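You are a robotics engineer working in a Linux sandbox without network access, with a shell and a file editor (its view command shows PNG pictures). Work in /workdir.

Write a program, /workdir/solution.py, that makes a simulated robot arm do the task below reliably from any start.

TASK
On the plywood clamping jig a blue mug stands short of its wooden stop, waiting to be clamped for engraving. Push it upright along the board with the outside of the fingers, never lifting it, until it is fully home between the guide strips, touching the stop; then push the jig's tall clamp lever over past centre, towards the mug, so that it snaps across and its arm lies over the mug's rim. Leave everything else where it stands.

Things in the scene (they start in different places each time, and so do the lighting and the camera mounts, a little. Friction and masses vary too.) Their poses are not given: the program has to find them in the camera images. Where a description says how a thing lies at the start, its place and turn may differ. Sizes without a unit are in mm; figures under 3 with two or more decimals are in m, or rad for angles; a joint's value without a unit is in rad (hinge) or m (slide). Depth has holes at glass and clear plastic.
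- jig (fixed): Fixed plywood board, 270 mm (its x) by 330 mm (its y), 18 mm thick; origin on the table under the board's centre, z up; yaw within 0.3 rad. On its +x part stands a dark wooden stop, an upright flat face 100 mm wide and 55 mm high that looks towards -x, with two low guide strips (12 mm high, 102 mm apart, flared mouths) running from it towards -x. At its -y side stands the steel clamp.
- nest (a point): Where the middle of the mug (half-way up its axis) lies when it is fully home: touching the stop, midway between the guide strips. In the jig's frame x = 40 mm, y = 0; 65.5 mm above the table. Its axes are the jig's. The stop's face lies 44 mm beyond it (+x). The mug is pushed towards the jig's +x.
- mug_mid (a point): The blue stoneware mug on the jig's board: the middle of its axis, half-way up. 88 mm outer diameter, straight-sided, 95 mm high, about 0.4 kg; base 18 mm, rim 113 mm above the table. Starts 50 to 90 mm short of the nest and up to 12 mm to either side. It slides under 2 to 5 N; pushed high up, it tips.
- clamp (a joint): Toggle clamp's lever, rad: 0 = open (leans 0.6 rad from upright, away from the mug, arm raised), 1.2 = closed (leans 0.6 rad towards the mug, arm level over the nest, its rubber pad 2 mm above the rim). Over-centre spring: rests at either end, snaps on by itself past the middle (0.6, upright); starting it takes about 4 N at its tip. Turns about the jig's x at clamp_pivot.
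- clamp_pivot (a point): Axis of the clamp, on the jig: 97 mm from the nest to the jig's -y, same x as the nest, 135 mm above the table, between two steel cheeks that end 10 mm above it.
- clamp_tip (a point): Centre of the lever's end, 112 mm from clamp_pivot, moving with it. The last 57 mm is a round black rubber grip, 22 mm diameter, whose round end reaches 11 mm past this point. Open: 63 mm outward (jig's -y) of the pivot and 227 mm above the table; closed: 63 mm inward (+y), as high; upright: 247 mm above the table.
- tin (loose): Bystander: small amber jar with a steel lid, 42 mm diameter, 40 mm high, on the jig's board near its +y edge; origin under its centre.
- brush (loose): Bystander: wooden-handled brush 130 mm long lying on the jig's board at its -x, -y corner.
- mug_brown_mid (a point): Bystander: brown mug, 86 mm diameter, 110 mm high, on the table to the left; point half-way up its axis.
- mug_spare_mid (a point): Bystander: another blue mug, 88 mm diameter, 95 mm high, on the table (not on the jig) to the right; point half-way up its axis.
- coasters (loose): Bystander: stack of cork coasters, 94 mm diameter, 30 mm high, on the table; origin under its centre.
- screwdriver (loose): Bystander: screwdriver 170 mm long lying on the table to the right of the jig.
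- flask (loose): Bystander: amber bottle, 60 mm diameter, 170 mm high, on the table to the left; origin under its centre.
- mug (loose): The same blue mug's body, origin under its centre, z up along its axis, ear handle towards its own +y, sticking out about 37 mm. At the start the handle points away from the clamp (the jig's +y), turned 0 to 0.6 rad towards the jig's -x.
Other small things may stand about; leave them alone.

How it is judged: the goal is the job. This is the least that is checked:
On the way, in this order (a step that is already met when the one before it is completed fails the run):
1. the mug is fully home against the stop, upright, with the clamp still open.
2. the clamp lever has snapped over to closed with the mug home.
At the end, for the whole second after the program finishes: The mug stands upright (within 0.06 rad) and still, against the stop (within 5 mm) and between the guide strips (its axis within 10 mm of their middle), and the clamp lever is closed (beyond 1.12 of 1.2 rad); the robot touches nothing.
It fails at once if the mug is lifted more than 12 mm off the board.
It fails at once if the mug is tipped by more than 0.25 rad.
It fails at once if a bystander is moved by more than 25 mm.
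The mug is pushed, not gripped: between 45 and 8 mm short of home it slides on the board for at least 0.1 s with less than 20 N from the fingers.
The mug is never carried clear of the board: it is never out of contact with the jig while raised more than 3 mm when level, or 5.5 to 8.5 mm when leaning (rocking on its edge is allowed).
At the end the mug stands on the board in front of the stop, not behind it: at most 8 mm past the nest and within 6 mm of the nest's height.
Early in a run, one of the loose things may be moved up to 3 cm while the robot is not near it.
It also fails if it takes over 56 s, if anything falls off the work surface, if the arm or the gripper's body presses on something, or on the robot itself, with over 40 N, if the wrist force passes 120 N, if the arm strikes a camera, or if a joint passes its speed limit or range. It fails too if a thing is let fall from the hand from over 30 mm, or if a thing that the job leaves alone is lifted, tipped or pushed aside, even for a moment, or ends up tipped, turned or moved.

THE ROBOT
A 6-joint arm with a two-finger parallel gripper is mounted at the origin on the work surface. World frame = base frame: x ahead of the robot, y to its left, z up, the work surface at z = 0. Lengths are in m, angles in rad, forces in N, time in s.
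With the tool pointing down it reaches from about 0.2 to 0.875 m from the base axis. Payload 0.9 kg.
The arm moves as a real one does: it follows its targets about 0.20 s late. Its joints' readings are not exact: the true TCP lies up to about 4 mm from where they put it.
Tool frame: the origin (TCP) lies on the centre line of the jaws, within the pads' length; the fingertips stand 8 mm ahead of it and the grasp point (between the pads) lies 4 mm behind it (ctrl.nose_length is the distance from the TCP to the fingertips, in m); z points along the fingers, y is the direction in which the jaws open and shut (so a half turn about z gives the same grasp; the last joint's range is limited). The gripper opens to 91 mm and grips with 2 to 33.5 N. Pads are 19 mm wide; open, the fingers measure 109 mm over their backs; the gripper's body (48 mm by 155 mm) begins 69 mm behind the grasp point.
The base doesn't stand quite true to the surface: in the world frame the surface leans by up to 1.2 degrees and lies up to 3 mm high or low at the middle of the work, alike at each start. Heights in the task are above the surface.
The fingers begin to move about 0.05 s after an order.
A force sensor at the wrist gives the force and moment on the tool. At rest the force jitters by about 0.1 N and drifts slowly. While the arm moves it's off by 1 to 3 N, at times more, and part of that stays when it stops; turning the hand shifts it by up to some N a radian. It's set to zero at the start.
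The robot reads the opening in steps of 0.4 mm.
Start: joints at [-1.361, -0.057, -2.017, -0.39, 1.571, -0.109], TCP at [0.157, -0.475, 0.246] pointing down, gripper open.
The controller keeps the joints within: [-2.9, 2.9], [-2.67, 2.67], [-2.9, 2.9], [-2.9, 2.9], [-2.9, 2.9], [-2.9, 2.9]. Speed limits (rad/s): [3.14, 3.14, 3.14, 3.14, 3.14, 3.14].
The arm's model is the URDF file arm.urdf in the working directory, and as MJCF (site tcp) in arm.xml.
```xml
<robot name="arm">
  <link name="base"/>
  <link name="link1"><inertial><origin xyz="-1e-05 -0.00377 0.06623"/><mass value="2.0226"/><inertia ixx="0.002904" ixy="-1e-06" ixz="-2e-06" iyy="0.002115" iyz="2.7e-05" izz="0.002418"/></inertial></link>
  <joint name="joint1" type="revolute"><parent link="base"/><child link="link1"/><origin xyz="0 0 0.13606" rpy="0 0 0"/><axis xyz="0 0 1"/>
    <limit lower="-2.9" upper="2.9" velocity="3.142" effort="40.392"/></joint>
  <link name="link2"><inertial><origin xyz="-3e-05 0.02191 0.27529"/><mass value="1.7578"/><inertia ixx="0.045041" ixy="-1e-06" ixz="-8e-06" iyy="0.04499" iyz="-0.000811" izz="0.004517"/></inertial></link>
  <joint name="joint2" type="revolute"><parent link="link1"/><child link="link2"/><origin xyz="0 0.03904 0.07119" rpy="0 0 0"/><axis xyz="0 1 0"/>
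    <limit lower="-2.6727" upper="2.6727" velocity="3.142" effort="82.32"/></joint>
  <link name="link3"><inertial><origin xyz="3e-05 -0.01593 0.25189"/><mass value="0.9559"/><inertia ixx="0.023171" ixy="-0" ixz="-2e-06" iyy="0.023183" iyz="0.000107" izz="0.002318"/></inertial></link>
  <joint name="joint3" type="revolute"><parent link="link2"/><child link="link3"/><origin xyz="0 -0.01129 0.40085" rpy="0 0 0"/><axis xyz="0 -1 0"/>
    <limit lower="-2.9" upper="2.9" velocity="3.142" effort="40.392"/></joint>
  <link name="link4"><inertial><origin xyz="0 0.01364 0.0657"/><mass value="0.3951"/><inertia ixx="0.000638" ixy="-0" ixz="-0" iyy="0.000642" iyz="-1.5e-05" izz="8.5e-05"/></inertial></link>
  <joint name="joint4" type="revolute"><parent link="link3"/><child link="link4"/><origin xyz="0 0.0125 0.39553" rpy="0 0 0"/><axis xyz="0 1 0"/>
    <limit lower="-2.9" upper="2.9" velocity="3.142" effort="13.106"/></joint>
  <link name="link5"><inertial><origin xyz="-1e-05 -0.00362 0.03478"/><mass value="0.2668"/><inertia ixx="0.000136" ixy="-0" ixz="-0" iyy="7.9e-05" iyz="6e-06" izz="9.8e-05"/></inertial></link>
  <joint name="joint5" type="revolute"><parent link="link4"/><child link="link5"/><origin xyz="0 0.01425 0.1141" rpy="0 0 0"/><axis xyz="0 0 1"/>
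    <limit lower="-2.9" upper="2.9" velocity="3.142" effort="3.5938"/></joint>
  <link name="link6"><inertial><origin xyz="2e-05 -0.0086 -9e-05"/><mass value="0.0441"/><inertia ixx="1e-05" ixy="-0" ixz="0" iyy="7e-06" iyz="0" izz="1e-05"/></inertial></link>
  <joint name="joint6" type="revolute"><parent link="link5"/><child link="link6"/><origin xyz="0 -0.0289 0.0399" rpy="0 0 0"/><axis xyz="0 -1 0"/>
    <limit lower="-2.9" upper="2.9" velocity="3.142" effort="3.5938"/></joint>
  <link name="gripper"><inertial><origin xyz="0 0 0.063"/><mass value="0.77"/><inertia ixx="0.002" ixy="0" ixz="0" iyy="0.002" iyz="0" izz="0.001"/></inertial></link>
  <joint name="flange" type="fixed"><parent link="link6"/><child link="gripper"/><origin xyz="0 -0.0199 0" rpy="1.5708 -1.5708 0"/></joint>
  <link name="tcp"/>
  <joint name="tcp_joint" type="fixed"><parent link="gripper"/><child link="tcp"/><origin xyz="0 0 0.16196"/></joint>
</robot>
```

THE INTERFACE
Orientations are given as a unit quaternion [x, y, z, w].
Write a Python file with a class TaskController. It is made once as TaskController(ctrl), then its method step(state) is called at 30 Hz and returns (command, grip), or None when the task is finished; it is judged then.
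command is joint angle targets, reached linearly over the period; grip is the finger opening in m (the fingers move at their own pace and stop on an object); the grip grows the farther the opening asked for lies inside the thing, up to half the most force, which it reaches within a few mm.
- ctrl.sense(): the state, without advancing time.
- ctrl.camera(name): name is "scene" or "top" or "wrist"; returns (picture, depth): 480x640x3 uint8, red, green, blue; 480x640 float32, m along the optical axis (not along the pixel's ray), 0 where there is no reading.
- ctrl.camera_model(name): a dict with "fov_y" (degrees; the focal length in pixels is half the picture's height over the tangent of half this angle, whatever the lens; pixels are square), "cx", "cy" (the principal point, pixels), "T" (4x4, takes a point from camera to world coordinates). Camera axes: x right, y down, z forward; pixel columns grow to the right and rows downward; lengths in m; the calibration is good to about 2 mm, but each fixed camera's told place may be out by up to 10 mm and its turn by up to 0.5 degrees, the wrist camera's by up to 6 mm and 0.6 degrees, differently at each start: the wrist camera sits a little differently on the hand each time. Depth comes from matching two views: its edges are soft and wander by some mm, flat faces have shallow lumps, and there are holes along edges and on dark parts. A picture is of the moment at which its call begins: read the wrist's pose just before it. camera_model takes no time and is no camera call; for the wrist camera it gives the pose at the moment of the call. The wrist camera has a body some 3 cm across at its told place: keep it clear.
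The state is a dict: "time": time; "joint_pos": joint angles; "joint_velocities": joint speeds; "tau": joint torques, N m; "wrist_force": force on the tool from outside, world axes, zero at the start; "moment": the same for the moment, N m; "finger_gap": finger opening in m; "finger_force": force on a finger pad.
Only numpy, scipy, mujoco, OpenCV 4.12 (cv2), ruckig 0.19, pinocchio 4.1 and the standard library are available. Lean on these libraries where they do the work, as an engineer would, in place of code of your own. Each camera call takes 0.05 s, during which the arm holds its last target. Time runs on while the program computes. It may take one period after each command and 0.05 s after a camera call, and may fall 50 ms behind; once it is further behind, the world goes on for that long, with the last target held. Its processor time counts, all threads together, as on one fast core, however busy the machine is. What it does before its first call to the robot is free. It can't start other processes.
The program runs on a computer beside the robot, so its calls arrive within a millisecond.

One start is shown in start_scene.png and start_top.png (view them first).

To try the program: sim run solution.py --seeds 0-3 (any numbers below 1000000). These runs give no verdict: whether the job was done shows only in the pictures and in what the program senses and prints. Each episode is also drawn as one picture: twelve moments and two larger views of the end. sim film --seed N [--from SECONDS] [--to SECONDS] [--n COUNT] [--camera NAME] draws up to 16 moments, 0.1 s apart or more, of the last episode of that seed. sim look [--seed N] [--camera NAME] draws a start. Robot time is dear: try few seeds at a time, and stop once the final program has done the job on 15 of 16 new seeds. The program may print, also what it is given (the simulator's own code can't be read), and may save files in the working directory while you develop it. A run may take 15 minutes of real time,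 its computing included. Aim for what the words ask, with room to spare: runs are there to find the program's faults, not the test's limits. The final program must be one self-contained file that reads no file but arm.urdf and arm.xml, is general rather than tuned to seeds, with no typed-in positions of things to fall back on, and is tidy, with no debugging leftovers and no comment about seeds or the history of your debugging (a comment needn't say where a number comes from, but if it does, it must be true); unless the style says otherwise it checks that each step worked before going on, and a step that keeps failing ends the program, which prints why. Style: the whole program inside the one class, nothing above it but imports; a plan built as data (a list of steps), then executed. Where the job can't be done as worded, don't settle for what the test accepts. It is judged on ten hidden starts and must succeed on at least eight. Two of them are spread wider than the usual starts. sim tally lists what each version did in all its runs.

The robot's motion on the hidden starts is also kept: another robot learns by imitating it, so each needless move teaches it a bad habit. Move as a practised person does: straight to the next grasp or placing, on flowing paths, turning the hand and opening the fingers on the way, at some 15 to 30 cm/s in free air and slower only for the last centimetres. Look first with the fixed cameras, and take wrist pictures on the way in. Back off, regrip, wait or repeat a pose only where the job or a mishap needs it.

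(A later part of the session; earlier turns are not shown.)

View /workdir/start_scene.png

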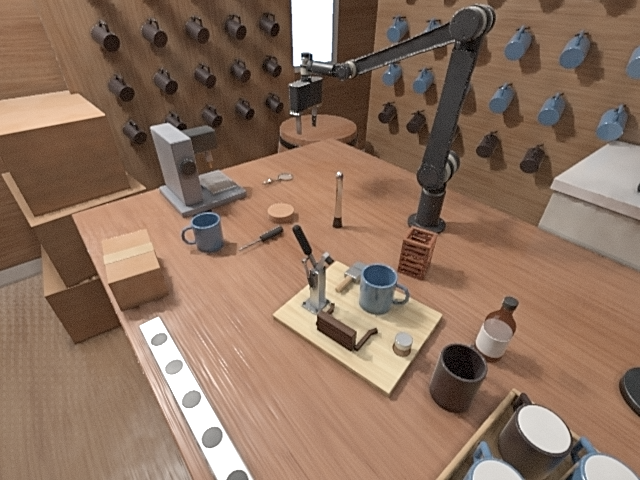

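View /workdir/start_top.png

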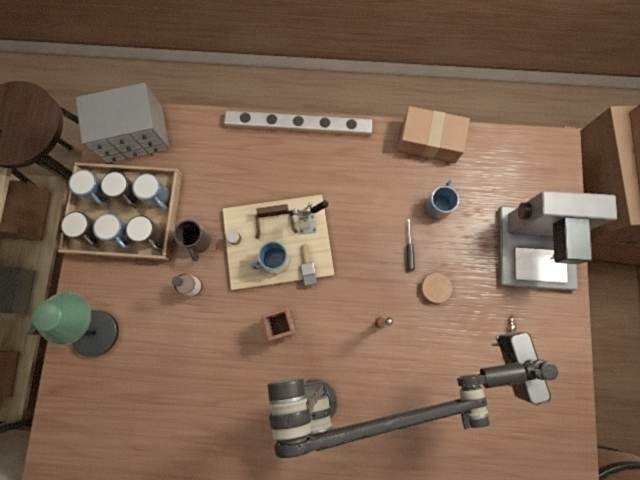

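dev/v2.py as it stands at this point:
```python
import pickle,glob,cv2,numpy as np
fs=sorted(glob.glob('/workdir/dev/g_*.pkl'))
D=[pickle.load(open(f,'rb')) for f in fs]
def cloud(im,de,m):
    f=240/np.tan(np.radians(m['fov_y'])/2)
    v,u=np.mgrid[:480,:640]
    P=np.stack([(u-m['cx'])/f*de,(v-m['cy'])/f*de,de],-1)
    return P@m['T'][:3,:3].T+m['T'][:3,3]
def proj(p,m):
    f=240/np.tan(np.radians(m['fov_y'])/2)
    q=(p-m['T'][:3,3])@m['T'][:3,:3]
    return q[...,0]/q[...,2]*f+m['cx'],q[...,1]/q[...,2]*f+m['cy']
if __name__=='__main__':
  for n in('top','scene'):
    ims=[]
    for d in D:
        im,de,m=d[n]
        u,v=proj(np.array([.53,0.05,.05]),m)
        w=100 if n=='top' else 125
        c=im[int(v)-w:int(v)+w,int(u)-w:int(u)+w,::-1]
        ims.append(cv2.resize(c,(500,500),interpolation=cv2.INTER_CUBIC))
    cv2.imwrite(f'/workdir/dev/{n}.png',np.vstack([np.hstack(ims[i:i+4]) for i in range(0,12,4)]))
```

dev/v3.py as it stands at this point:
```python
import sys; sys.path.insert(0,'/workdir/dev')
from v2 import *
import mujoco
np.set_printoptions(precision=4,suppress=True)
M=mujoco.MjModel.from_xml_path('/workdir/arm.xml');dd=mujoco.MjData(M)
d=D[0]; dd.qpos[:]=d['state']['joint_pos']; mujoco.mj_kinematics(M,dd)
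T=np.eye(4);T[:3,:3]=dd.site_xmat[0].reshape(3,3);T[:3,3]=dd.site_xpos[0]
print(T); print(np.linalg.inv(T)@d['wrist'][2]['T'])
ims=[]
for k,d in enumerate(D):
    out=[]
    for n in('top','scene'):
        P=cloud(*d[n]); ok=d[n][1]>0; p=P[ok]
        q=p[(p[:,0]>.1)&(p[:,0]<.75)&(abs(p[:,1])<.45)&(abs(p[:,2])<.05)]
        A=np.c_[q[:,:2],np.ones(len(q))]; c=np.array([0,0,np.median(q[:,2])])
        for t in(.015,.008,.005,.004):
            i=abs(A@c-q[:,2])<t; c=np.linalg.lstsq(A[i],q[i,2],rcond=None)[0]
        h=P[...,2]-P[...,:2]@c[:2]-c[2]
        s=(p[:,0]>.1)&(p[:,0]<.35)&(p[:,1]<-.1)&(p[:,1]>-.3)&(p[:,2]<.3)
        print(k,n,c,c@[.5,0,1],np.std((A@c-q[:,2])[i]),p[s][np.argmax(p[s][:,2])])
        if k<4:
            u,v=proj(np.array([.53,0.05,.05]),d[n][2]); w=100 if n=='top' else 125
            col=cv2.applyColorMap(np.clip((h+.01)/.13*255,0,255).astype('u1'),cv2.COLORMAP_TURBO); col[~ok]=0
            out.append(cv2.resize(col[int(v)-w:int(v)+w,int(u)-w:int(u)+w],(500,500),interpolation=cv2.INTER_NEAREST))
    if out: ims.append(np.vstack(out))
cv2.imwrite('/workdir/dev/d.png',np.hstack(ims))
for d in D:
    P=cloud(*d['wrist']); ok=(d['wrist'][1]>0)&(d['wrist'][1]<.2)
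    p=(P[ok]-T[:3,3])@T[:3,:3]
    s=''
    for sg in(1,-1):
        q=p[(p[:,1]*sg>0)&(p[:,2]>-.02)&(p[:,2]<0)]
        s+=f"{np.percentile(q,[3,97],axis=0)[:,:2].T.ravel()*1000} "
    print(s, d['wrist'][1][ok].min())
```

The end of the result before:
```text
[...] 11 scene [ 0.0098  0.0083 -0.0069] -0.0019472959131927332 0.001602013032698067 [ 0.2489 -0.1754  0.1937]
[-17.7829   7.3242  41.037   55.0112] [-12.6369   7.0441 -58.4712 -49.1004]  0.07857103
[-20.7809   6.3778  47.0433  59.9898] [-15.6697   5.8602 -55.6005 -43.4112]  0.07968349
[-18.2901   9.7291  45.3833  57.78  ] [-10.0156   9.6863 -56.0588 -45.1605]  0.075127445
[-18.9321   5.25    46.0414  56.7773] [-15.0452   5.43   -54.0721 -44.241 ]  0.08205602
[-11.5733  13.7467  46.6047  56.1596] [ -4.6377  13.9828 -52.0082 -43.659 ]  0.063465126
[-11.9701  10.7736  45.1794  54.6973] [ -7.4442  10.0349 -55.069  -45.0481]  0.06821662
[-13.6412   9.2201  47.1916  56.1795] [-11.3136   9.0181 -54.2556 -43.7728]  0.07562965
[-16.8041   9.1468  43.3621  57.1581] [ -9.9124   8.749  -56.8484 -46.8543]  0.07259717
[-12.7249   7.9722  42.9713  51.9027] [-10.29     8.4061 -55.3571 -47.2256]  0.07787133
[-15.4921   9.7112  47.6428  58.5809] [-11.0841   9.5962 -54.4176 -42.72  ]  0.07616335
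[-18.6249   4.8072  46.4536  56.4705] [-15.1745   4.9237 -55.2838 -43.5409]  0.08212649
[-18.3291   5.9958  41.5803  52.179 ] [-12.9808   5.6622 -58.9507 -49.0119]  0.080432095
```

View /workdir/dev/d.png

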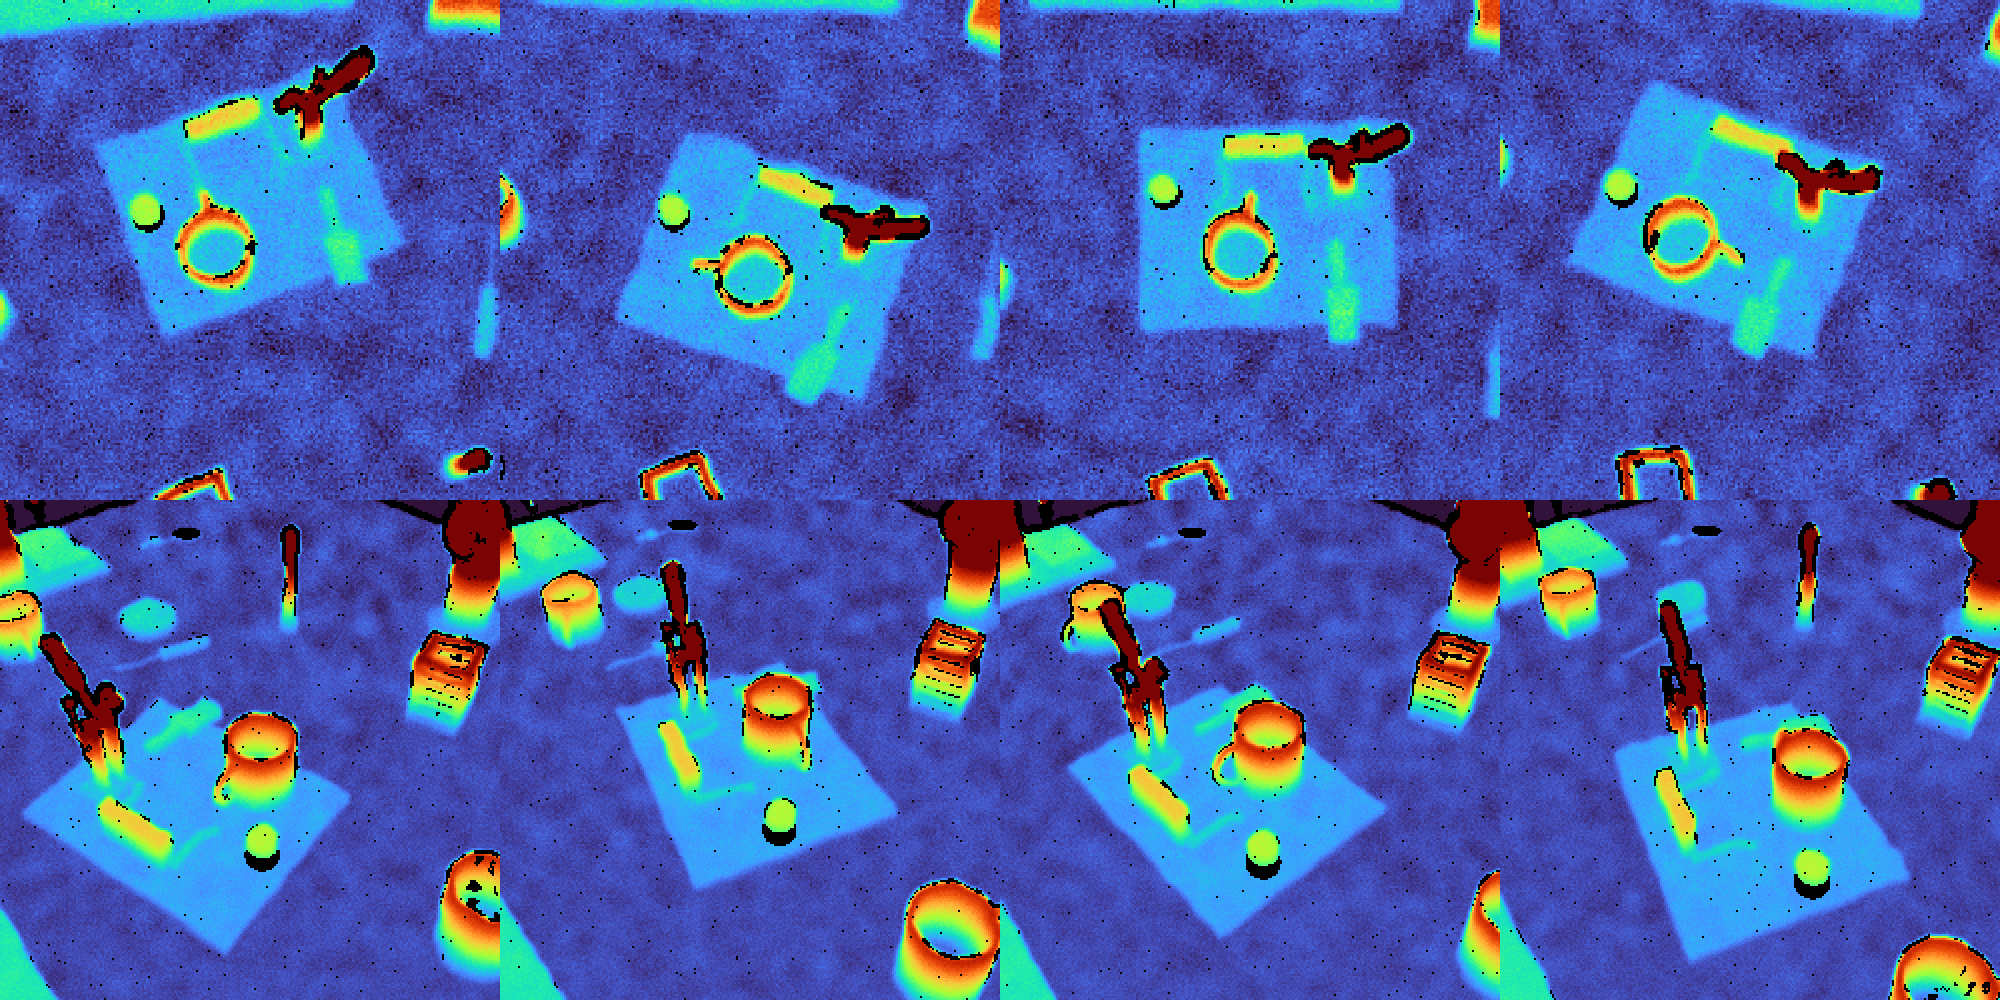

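```bash
cd /workdir; cat > dev/survey.py <<'E'
import numpy as np, pickle, mujoco
from scipy.spatial.transform import Rotation as Ro
class TaskController:
    def __init__(s, ctrl):
        s.c=ctrl; s.m=mujoco.MjModel.from_xml_path('arm.xml'); s.d=mujoco.MjData(s.m); s.g=None; s.log=[]; s.tr=[]
    def fk(s,q):
        s.d.qpos[:]=q; mujoco.mj_kinematics(s.m,s.d); mujoco.mj_comPos(s.m,s.d)
        return s.d.site_xpos[0].copy(), s.d.site_xmat[0].reshape(3,3).copy()
    def rot(s,x): return Ro.from_rotvec([-x[5],x[4],0]).as_matrix()@Ro.from_rotvec([0,0,x[3]]).as_matrix()@np.diag([1,-1,-1.])
    def ik(s,x):
        R=s.rot(x); J=np.zeros((6,6))
        for _ in range(5):
            p,Rc=s.fk(s.q); mujoco.mj_jacSite(s.m,s.d,J[:3],J[3:],0)
            s.q=s.q+np.linalg.solve(J,np.r_[x[:3]-p,Ro.from_matrix(R@Rc.T).as_rotvec()])
        return s.q
    def go(s,x,T,grip):
        x=np.array(x,float);n=int(T*30);x0=s.x
        for i in range(1,n+13):
            u=min(i/n,1);u=u*u*(3-2*u); s.x=x0+(x-x0)*u
            yield s.ik(s.x),grip
    def snap(s,names):
        d={'state':s.c.sense()}
        for n in names:
            m=s.c.camera_model(n); im,de=s.c.camera(n); d[n]=(im,de,m)
        s.log.append(d)
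    def run(s):
        s.q=s.st['joint_pos'].copy(); p,R=s.fk(s.q); s.x=np.r_[p,np.arctan2(R[1,0],R[0,0]),0,0]
        A=('wrist','scene','top')
        s.snap(A)
        yield from s.go([.3,-.3,.34,-.7,0,0],1,0.09)
        yield from s.go([.46,.07,.30,-.3,-.3,.1],1.6,0.0); s.snap(A)
        yield from s.go([.48,.07,.22,-.3,-.35,.1],.8,0.024); s.snap(A)
        yield from s.go([.56,.12,.22,1.27,0.1,.6],1.5,0.0); s.snap(A)
        yield from s.go([.65,.33,.45,.63,0,0],1.5,0.0); s.snap(A)
        yield from s.go([.65,.33,.45,.63,0,0],.5,0.04); s.snap(A)
        yield from s.go([.65,.33,.45,-.94,0,0],1.2,0.0); s.snap(A)
        pickle.dump((s.log,s.tr),open('/workdir/dev/survey.pkl','wb'))
    def step(s, st):
        s.st=st
        if s.g is None: s.g=s.run()
        r=next(s.g,None)
        if r: s.tr.append((st,r))
        return r
E
sim run dev/survey.py --seeds 3; cat > dev/v4.py <<'E'
import sys; sys.path.insert(0,'/workdir/dev')
from v2 import *
L,tr=pickle.load(open('/workdir/dev/survey.pkl','rb'))
r=[]
for d in L[1:4]:
    im,de,m=d['wrist'];P=cloud(im,de,m)
    col=cv2.applyColorMap(np.clip((P[...,2]+.01)/.15*255,0,255).astype('u1'),cv2.COLORMAP_TURBO); col[de==0]=0
    r.append(np.vstack([im[...,::-1],col]))
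h=[]
for d in L[4:]:
    u,v=proj(np.array([.65,.33,.53]),d['scene'][2]); im=np.pad(d['scene'][0],((200,200),(200,200),(0,0)))
    h.append(cv2.resize(im[int(v)+200-107:int(v)+200+106,int(u)+200-107:int(u)+200+106,::-1],(640,640),interpolation=cv2.INTER_CUBIC))
cv2.imwrite('/workdir/dev/d.png',np.vstack([np.hstack(r),np.hstack(h)]))
E
python3 dev/v4.py; ls pics
```

View /workdir/dev/d.png

```text
seed 3: ran (13.25 s)
  peaks (forces smoothed over 0.04 s; joint_speed as a share of its limit): {'wrist_N': 1.02, 'joint_speed': 0.6}
seed 3 drawn, picture: /workdir/pics/film_13_3.png
1 run
film_13_3.png
```

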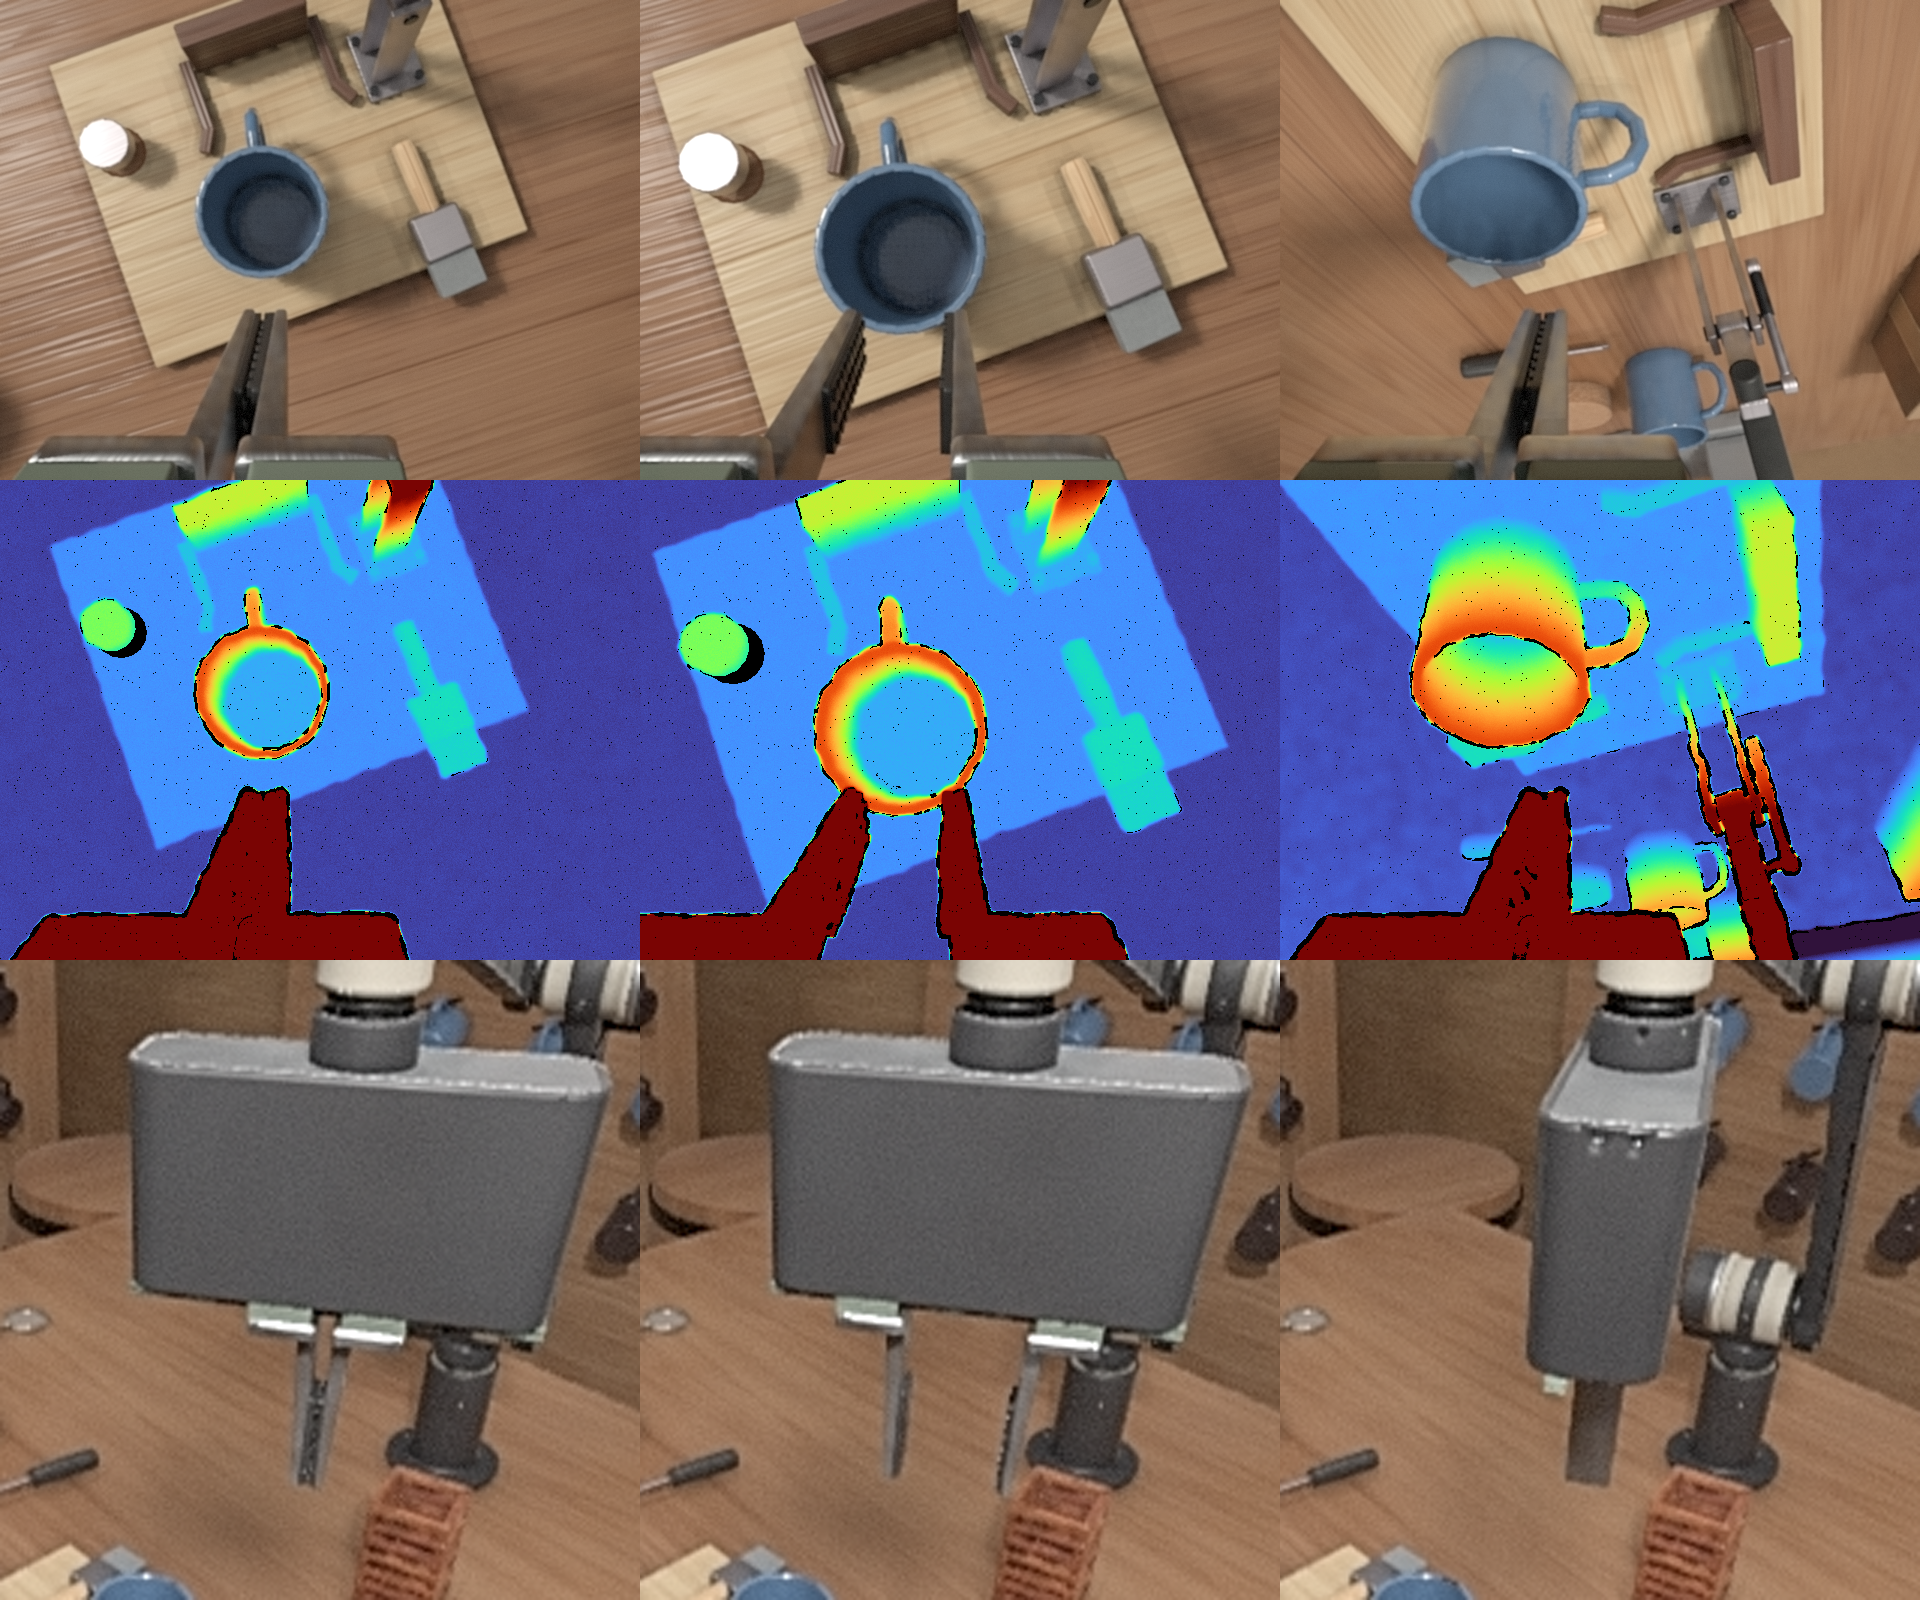

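```bash
cd /workdir; cat > dev/v5.py <<'E'
import sys; sys.path.insert(0,'/workdir/dev')
from v2 import *
import mujoco
np.set_printoptions(precision=4,suppress=True)
M=mujoco.MjModel.from_xml_path('/workdir/arm.xml');dd=mujoco.MjData(M)
def fk(q):
    dd.qpos[:]=q; mujoco.mj_kinematics(M,dd); return dd.site_xpos[0].copy(),dd.site_xmat[0].reshape(3,3).copy()
L,tr=pickle.load(open('/workdir/dev/survey.pkl','rb'))
def plot(ps,a,b,lo,hi,s=2500):
    W,H=int((hi[0]-lo[0])*s),int((hi[1]-lo[1])*s); im=np.full((H,W,3),255,'u1')
    for p,c in ps:
        u=((p[:,a]-lo[0])*s).astype(int);v=((hi[1]-p[:,b])*s).astype(int);k=(u>=0)&(u<W)&(v>=0)&(v<H); im[v[k],u[k]]=c[k] if np.ndim(c)>1 else c
    for g in np.arange(-.4,.4,.02):
        u=int((g-lo[0])*s);v=int((hi[1]-g)*s)
        if 0<=u<W: im[:,u]=im[:,u]*.7; cv2.putText(im,f'{g*1000:.0f}',(u,10),0,.35,(0,0,0))
        if 0<=v<H: im[v]=im[v]*.7; cv2.putText(im,f'{g*1000:.0f}',(0,v),0,.35,(0,0,0))
    return im
P=cloud(*L[1]['wrist']);ok=L[1]['wrist'][1]>.2;p=P[ok]
q=p[abs(p[:,2])<.008];c=np.linalg.lstsq(np.c_[q[:,:2],np.ones(len(q))],q[:,2],rcond=None)[0];print(c)
h=p[:,2]-p[:,:2]@c[:2]-c[2]
b=p[(abs(h-.018)<.002)]
best=min((np.prod(np.ptp(np.percentile(b[:,:2]@np.array([[np.cos(a),-np.sin(a)],[np.sin(a),np.cos(a)]]),[.5,99.5],axis=0),axis=0)),a) for a in np.arange(-.4,.4,.003)); a=best[1]
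R=np.array([[np.cos(a),-np.sin(a),0],[np.sin(a),np.cos(a),0],[0,0,1]])
e=np.percentile((b@R)[:,:2],[.3,99.7],axis=0);print(a,e,e[1]-e[0])
o=np.array([e[0,0]+.135+.04,e[:,1].mean(),0])
def J(p):
    r=p@R-o; r[:,2]=p[:,2]-p[:,:2]@c[:2]-c[2]-.018; return r
ps=[];fs=[]
for d,col in zip(L[1:4],[(255,0,0),(0,160,0),(0,0,255)]):
    im,de,m=d['wrist'];P=cloud(im,de,m);t,Rt=fk(d['state']['joint_pos'])
    tool=(P[de>0]-t)@Rt; hand=(de[de>0]<.18)
    r=J(P[de>0][~hand]); ps.append((r[r[:,2]>.003],col)); fs.append((tool[hand],col))
ex=[]
for n,col in(('top',(0,200,200)),('scene',(200,0,200))):
    r=J(cloud(*L[0][n])[L[0][n][1]>0]); ex.append((r[(r[:,2]>.09)&(abs(r[:,0])<.05)&(r[:,1]<-.03)&(r[:,1]>-.2)],col))
A=plot(ps+ex,0,1,(-.2,-.2),(.12,.18)); 
B=plot([(p[abs(p[:,1])<.05],c) for p,c in ps],0,2,(-.2,0),(.12,.12))
C=plot([(p[(abs(p[:,0])<.04)],c) for p,c in ps+ex],1,2,(-.2,0),(.12,.26))
F=np.vstack([plot(fs,1,2,(-.08,-.09),(.08,.02)),plot(fs,0,2,(-.08,-.09),(.08,.02))])
out=np.full((960,2020,3),255,'u1');out[:A.shape[0],:A.shape[1]]=A;out[:B.shape[0],810:810+B.shape[1]]=B;out[305:305+C.shape[0],810:810+C.shape[1]]=C;out[:F.shape[0],1615:1615+F.shape[1]]=F
cv2.imwrite('/workdir/dev/d.png',out)
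for k in range(0,len(tr),12):
    st,(q,g)=tr[k]; print(round(st['time'],2),(fk(q)[0]-fk(st['joint_pos'])[0])*1000,st['wrist_force'],round(st['finger_gap'],4))
E
python3 dev/v5.py
```

View /workdir/dev/d.png

View /workdir/pics/film_13_3.png

```text
[-0.0011  0.0014  0.0005]
0.04100000000000037 [[ 0.442  -0.1435]
 [ 0.7064  0.1824]] [0.2644 0.3259]
0.0 [0.4644 0.5642 0.3141] [0. 0. 0.] 0.0913
0.55 [39.1735 47.1638 26.2999] [-0.363  -0.0881  0.5638] 0.0901
0.95 [37.9527 47.8805 28.344 ] [-0.1443  0.3343 -0.3251] 0.0901
1.35 [2.0664 2.4591 3.2924] [-0.5469  0.1709  0.5579] 0.0901
1.75 [ 9.3334 20.6658 -2.7315] [-0.4001 -0.3783  0.348 ] 0.0737
2.15 [28.1927 67.2241 -8.0061] [-1.5228 -0.0446  0.5916] 0.0146
2.55 [31.3586 79.0484 -9.1869] [-1.5253 -0.3954  0.1157] 0.0004
2.95 [19.8244 47.8572 -6.3955] [-1.3048 -0.0121 -0.6058] 0.0004
3.35 [ 2.308   2.373  -0.1058] [-1.0958  0.1436 -0.4342] 0.0004
3.9 [  2.8994   0.0497 -16.4418] [-0.9993  0.1777  0.481 ] 0.0165
4.3 [  6.3373  -0.5494 -30.9036] [-0.5063  0.1013  0.1364] 0.0239
4.7 [ 0.1843 -0.1784 -2.914 ] [-0.8955  0.4221  0.0623] 0.0239
5.25 [5.3063 3.6787 0.8405] [-1.1117 -0.2905 -0.2596] 0.0079
5.65 [16.2852 10.5402  1.3151] [-1.1499  0.0623  0.4658] 0.0004
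6.05 [17.5975 11.5056  1.3742] [-2.3845 -1.1228  0.4108] 0.0004
6.45 [9.0887 4.2281 1.2427] [-1.5715 -1.1519 -0.1057] 0.0004
6.85 [ 0.7738 -0.4215  0.5688] [-2.1155 -1.0174 -0.1174] 0.0004
7.4 [ 8.8761 22.9112 23.7056] [-2.3146 -1.1999 -0.8593] 0.0004
7.8 [18.1214 46.0602 49.4103] [-2.8679 -3.0387  0.4142] 0.0004
8.2 [16.4751 43.1306 45.9687] [-3.1956 -1.4289 -0.2781] 0.0004
8.6 [ 5.1045 11.7792 12.7062] [-1.4873 -0.1443  0.6661] 0.0004
9.0 [0.2873 0.1213 0.3963] [-1.5535 -0.604  -0.2764] 0.0004
9.55 [-0.0651  0.195  -0.0176] [-1.9894 -0.5188 -0.0665] 0.0389
9.95 [ 0.0386 -0.0602  0.005 ] [-1.8553 -0.5642 -0.0918] 0.04
10.5 [ 0.0504 -0.1135  0.0164] [-2.4421 -0.4048  0.3813] 0.0093
10.9 [ 0.0628 -0.1158  0.0281] [-1.8334 -0.3743 -0.401 ] 0.0004
11.3 [ 0.0447 -0.1047  0.0117] [-0.8725 -0.0599 -0.8622] 0.0004
11.7 [ 0.0574 -0.1033  0.0232] [-0.4029  0.008  -0.077 ] 0.0004
```

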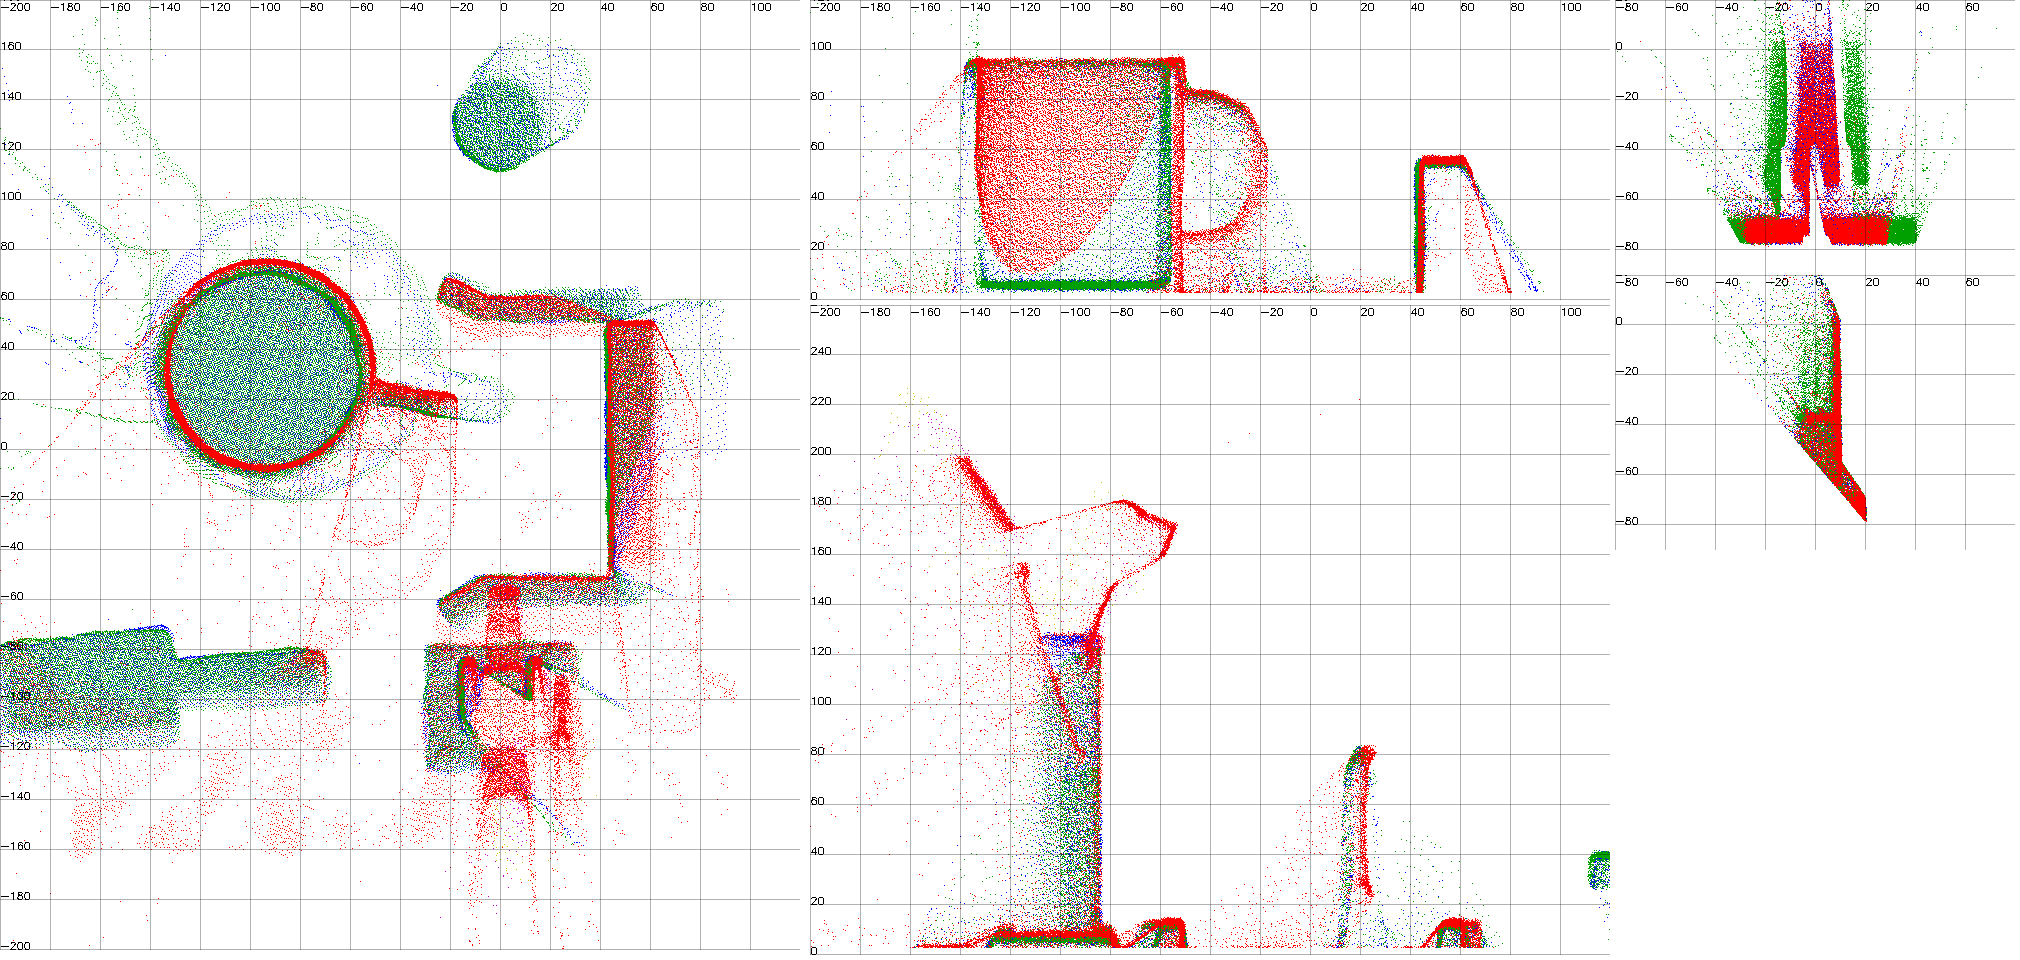

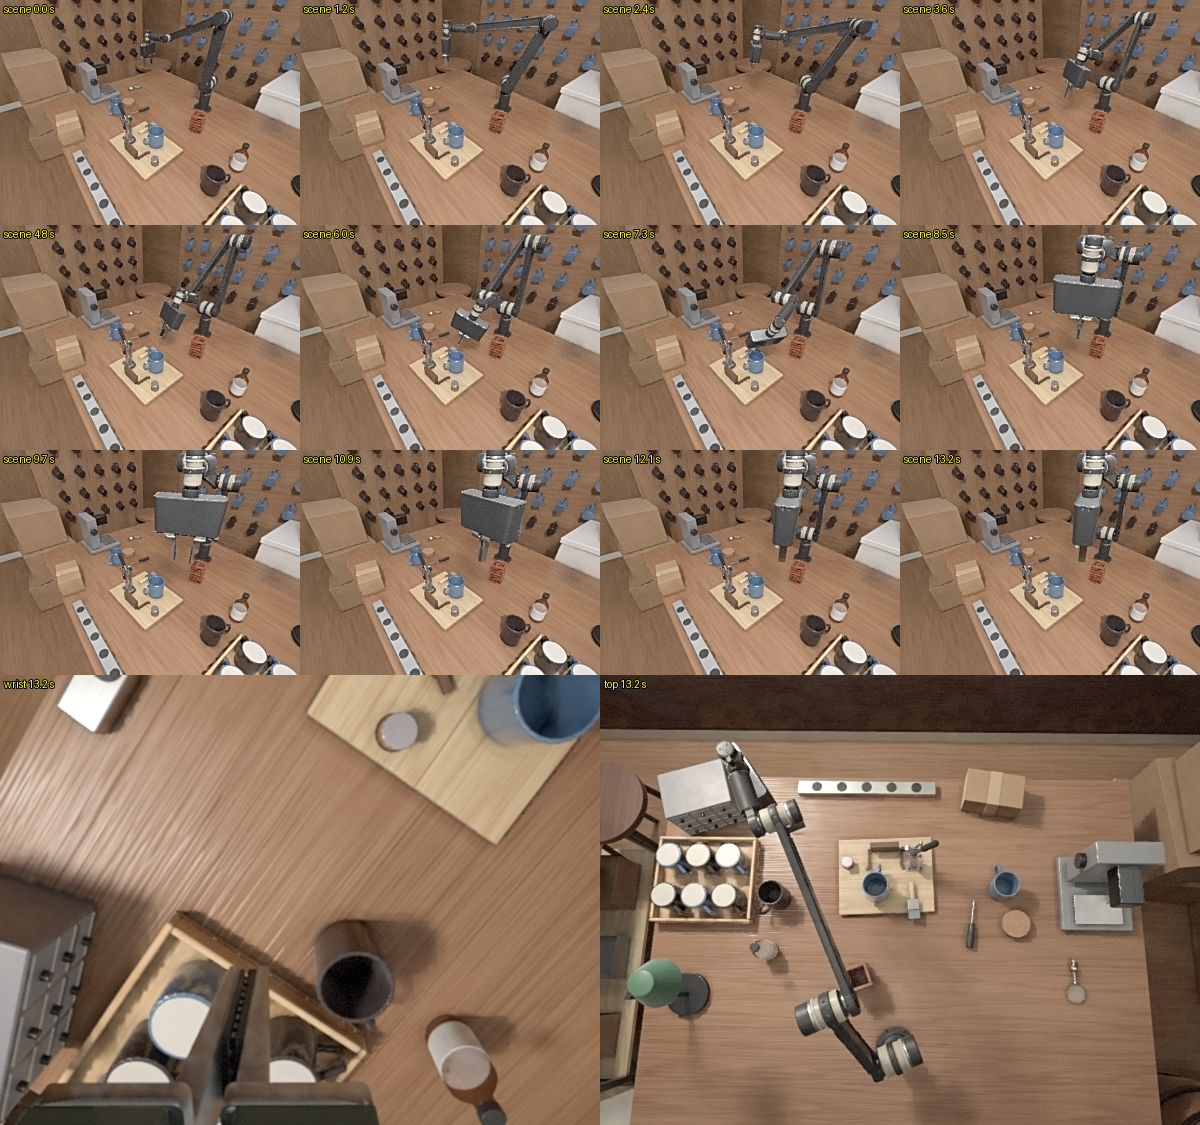

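```bash
cd /workdir; cat > dev/v6.py <<'E'
import sys; sys.path.insert(0,'/workdir/dev')
from v2 import *
import mujoco
np.set_printoptions(precision=1,suppress=True)
M=mujoco.MjModel.from_xml_path('/workdir/arm.xml');dd=mujoco.MjData(M)
def fk(q):
    dd.qpos[:]=q; mujoco.mj_kinematics(M,dd); return dd.site_xpos[0].copy(),dd.site_xmat[0].reshape(3,3).copy()
src=open('/workdir/dev/v5.py').read(); exec(src[src.index('def plot'):src.index('P=cloud')])
rows=[];S=[]
for k,d in enumerate(D):
    im,de,m=d['wrist'];t,R=fk(d['state']['joint_pos']);P=cloud(im,de,m)
    flat=(cv2.dilate(de,np.ones((5,5)))-cv2.erode(np.where(de>0,de,9).astype('f4'),np.ones((5,5))))<.008
    p=(P[(de>0)&(de<.2)&flat]-t)@R
    if k<4: rows.append(np.vstack([plot([(p,(0,0,255))],a,b,(-.065,-.05),(.065,.02),3800) for a,b in((1,2),(0,2),(1,0))]))
    o=[]
    for sg in(1,-1):
        q=p[p[:,1]*sg>0]; tip=np.percentile(q[:,2],99.8); b=q[(q[:,2]<tip-.006)&(q[:,2]>tip-.022)]
        x=np.percentile(b[:,0],85); f=b[b[:,0]>x-.002]; inner=b[b[:,0]<x-.004]
        o.append([x,np.median(f[:,1]),np.median(inner[:,1]),tip])
    o=np.array(o)*1000; print(k,o[0],o[1],o.mean(0)); S.append(o.mean(0))
print(np.mean(S,0),np.std(S,0))
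cv2.imwrite('/workdir/dev/d.png',np.hstack(rows))
E
python3 dev/v6.py
```

View /workdir/dev/d.png

```text
0 [ 7.  44.1 41.3  1.3] [  6.3 -51.7 -49.9   3. ] [ 6.7 -3.8 -4.3  2.2]
1 [ 5.8 49.9 47.3  1.1] [  5.2 -46.  -44.1   1.8] [5.5 1.9 1.6 1.4]
2 [ 9.3 48.2 45.9  0.6] [  9.  -47.5 -45.9   2. ] [ 9.2  0.3 -0.   1.3]
3 [ 4.7 48.9 46.4  3.7] [  4.8 -46.7 -45.    5.4] [4.7 1.1 0.7 4.6]
4 [13.4 49.3 47.   2.9] [ 13.2 -45.8 -44.5   5.9] [13.3  1.8  1.3  4.4]
5 [10.5 48.1 45.5  5.6] [  9.3 -47.4 -45.8   8.3] [ 9.9  0.4 -0.2  6.9]
6 [ 8.9 50.  47.5 -0.8] [  8.4 -46.3 -44.5   0.5] [ 8.6  1.9  1.5 -0.1]
7 [ 8.8 46.1 43.7  1.4] [  7.9 -49.2 -47.6   3.3] [ 8.4 -1.5 -1.9  2.3]
8 [ 7.7 45.8 43.2  1.3] [  7.8 -49.6 -48.    3.3] [ 7.7 -1.9 -2.4  2.3]
9 [ 9.3 50.5 47.9  1. ] [  9.  -45.1 -43.5   2.6] [9.2 2.7 2.2 1.8]
10 [ 4.4 49.7 46.8  4.8] [  4.2 -46.1 -44.2   6.4] [4.3 1.8 1.3 5.6]
11 [ 5.7 44.6 41.8  5.6] [  4.9 -51.6 -49.8   7.2] [ 5.3 -3.5 -4.   6.4]
[ 7.7  0.1 -0.4  3.2] [2.5 2.1 2.2 2.2]
```

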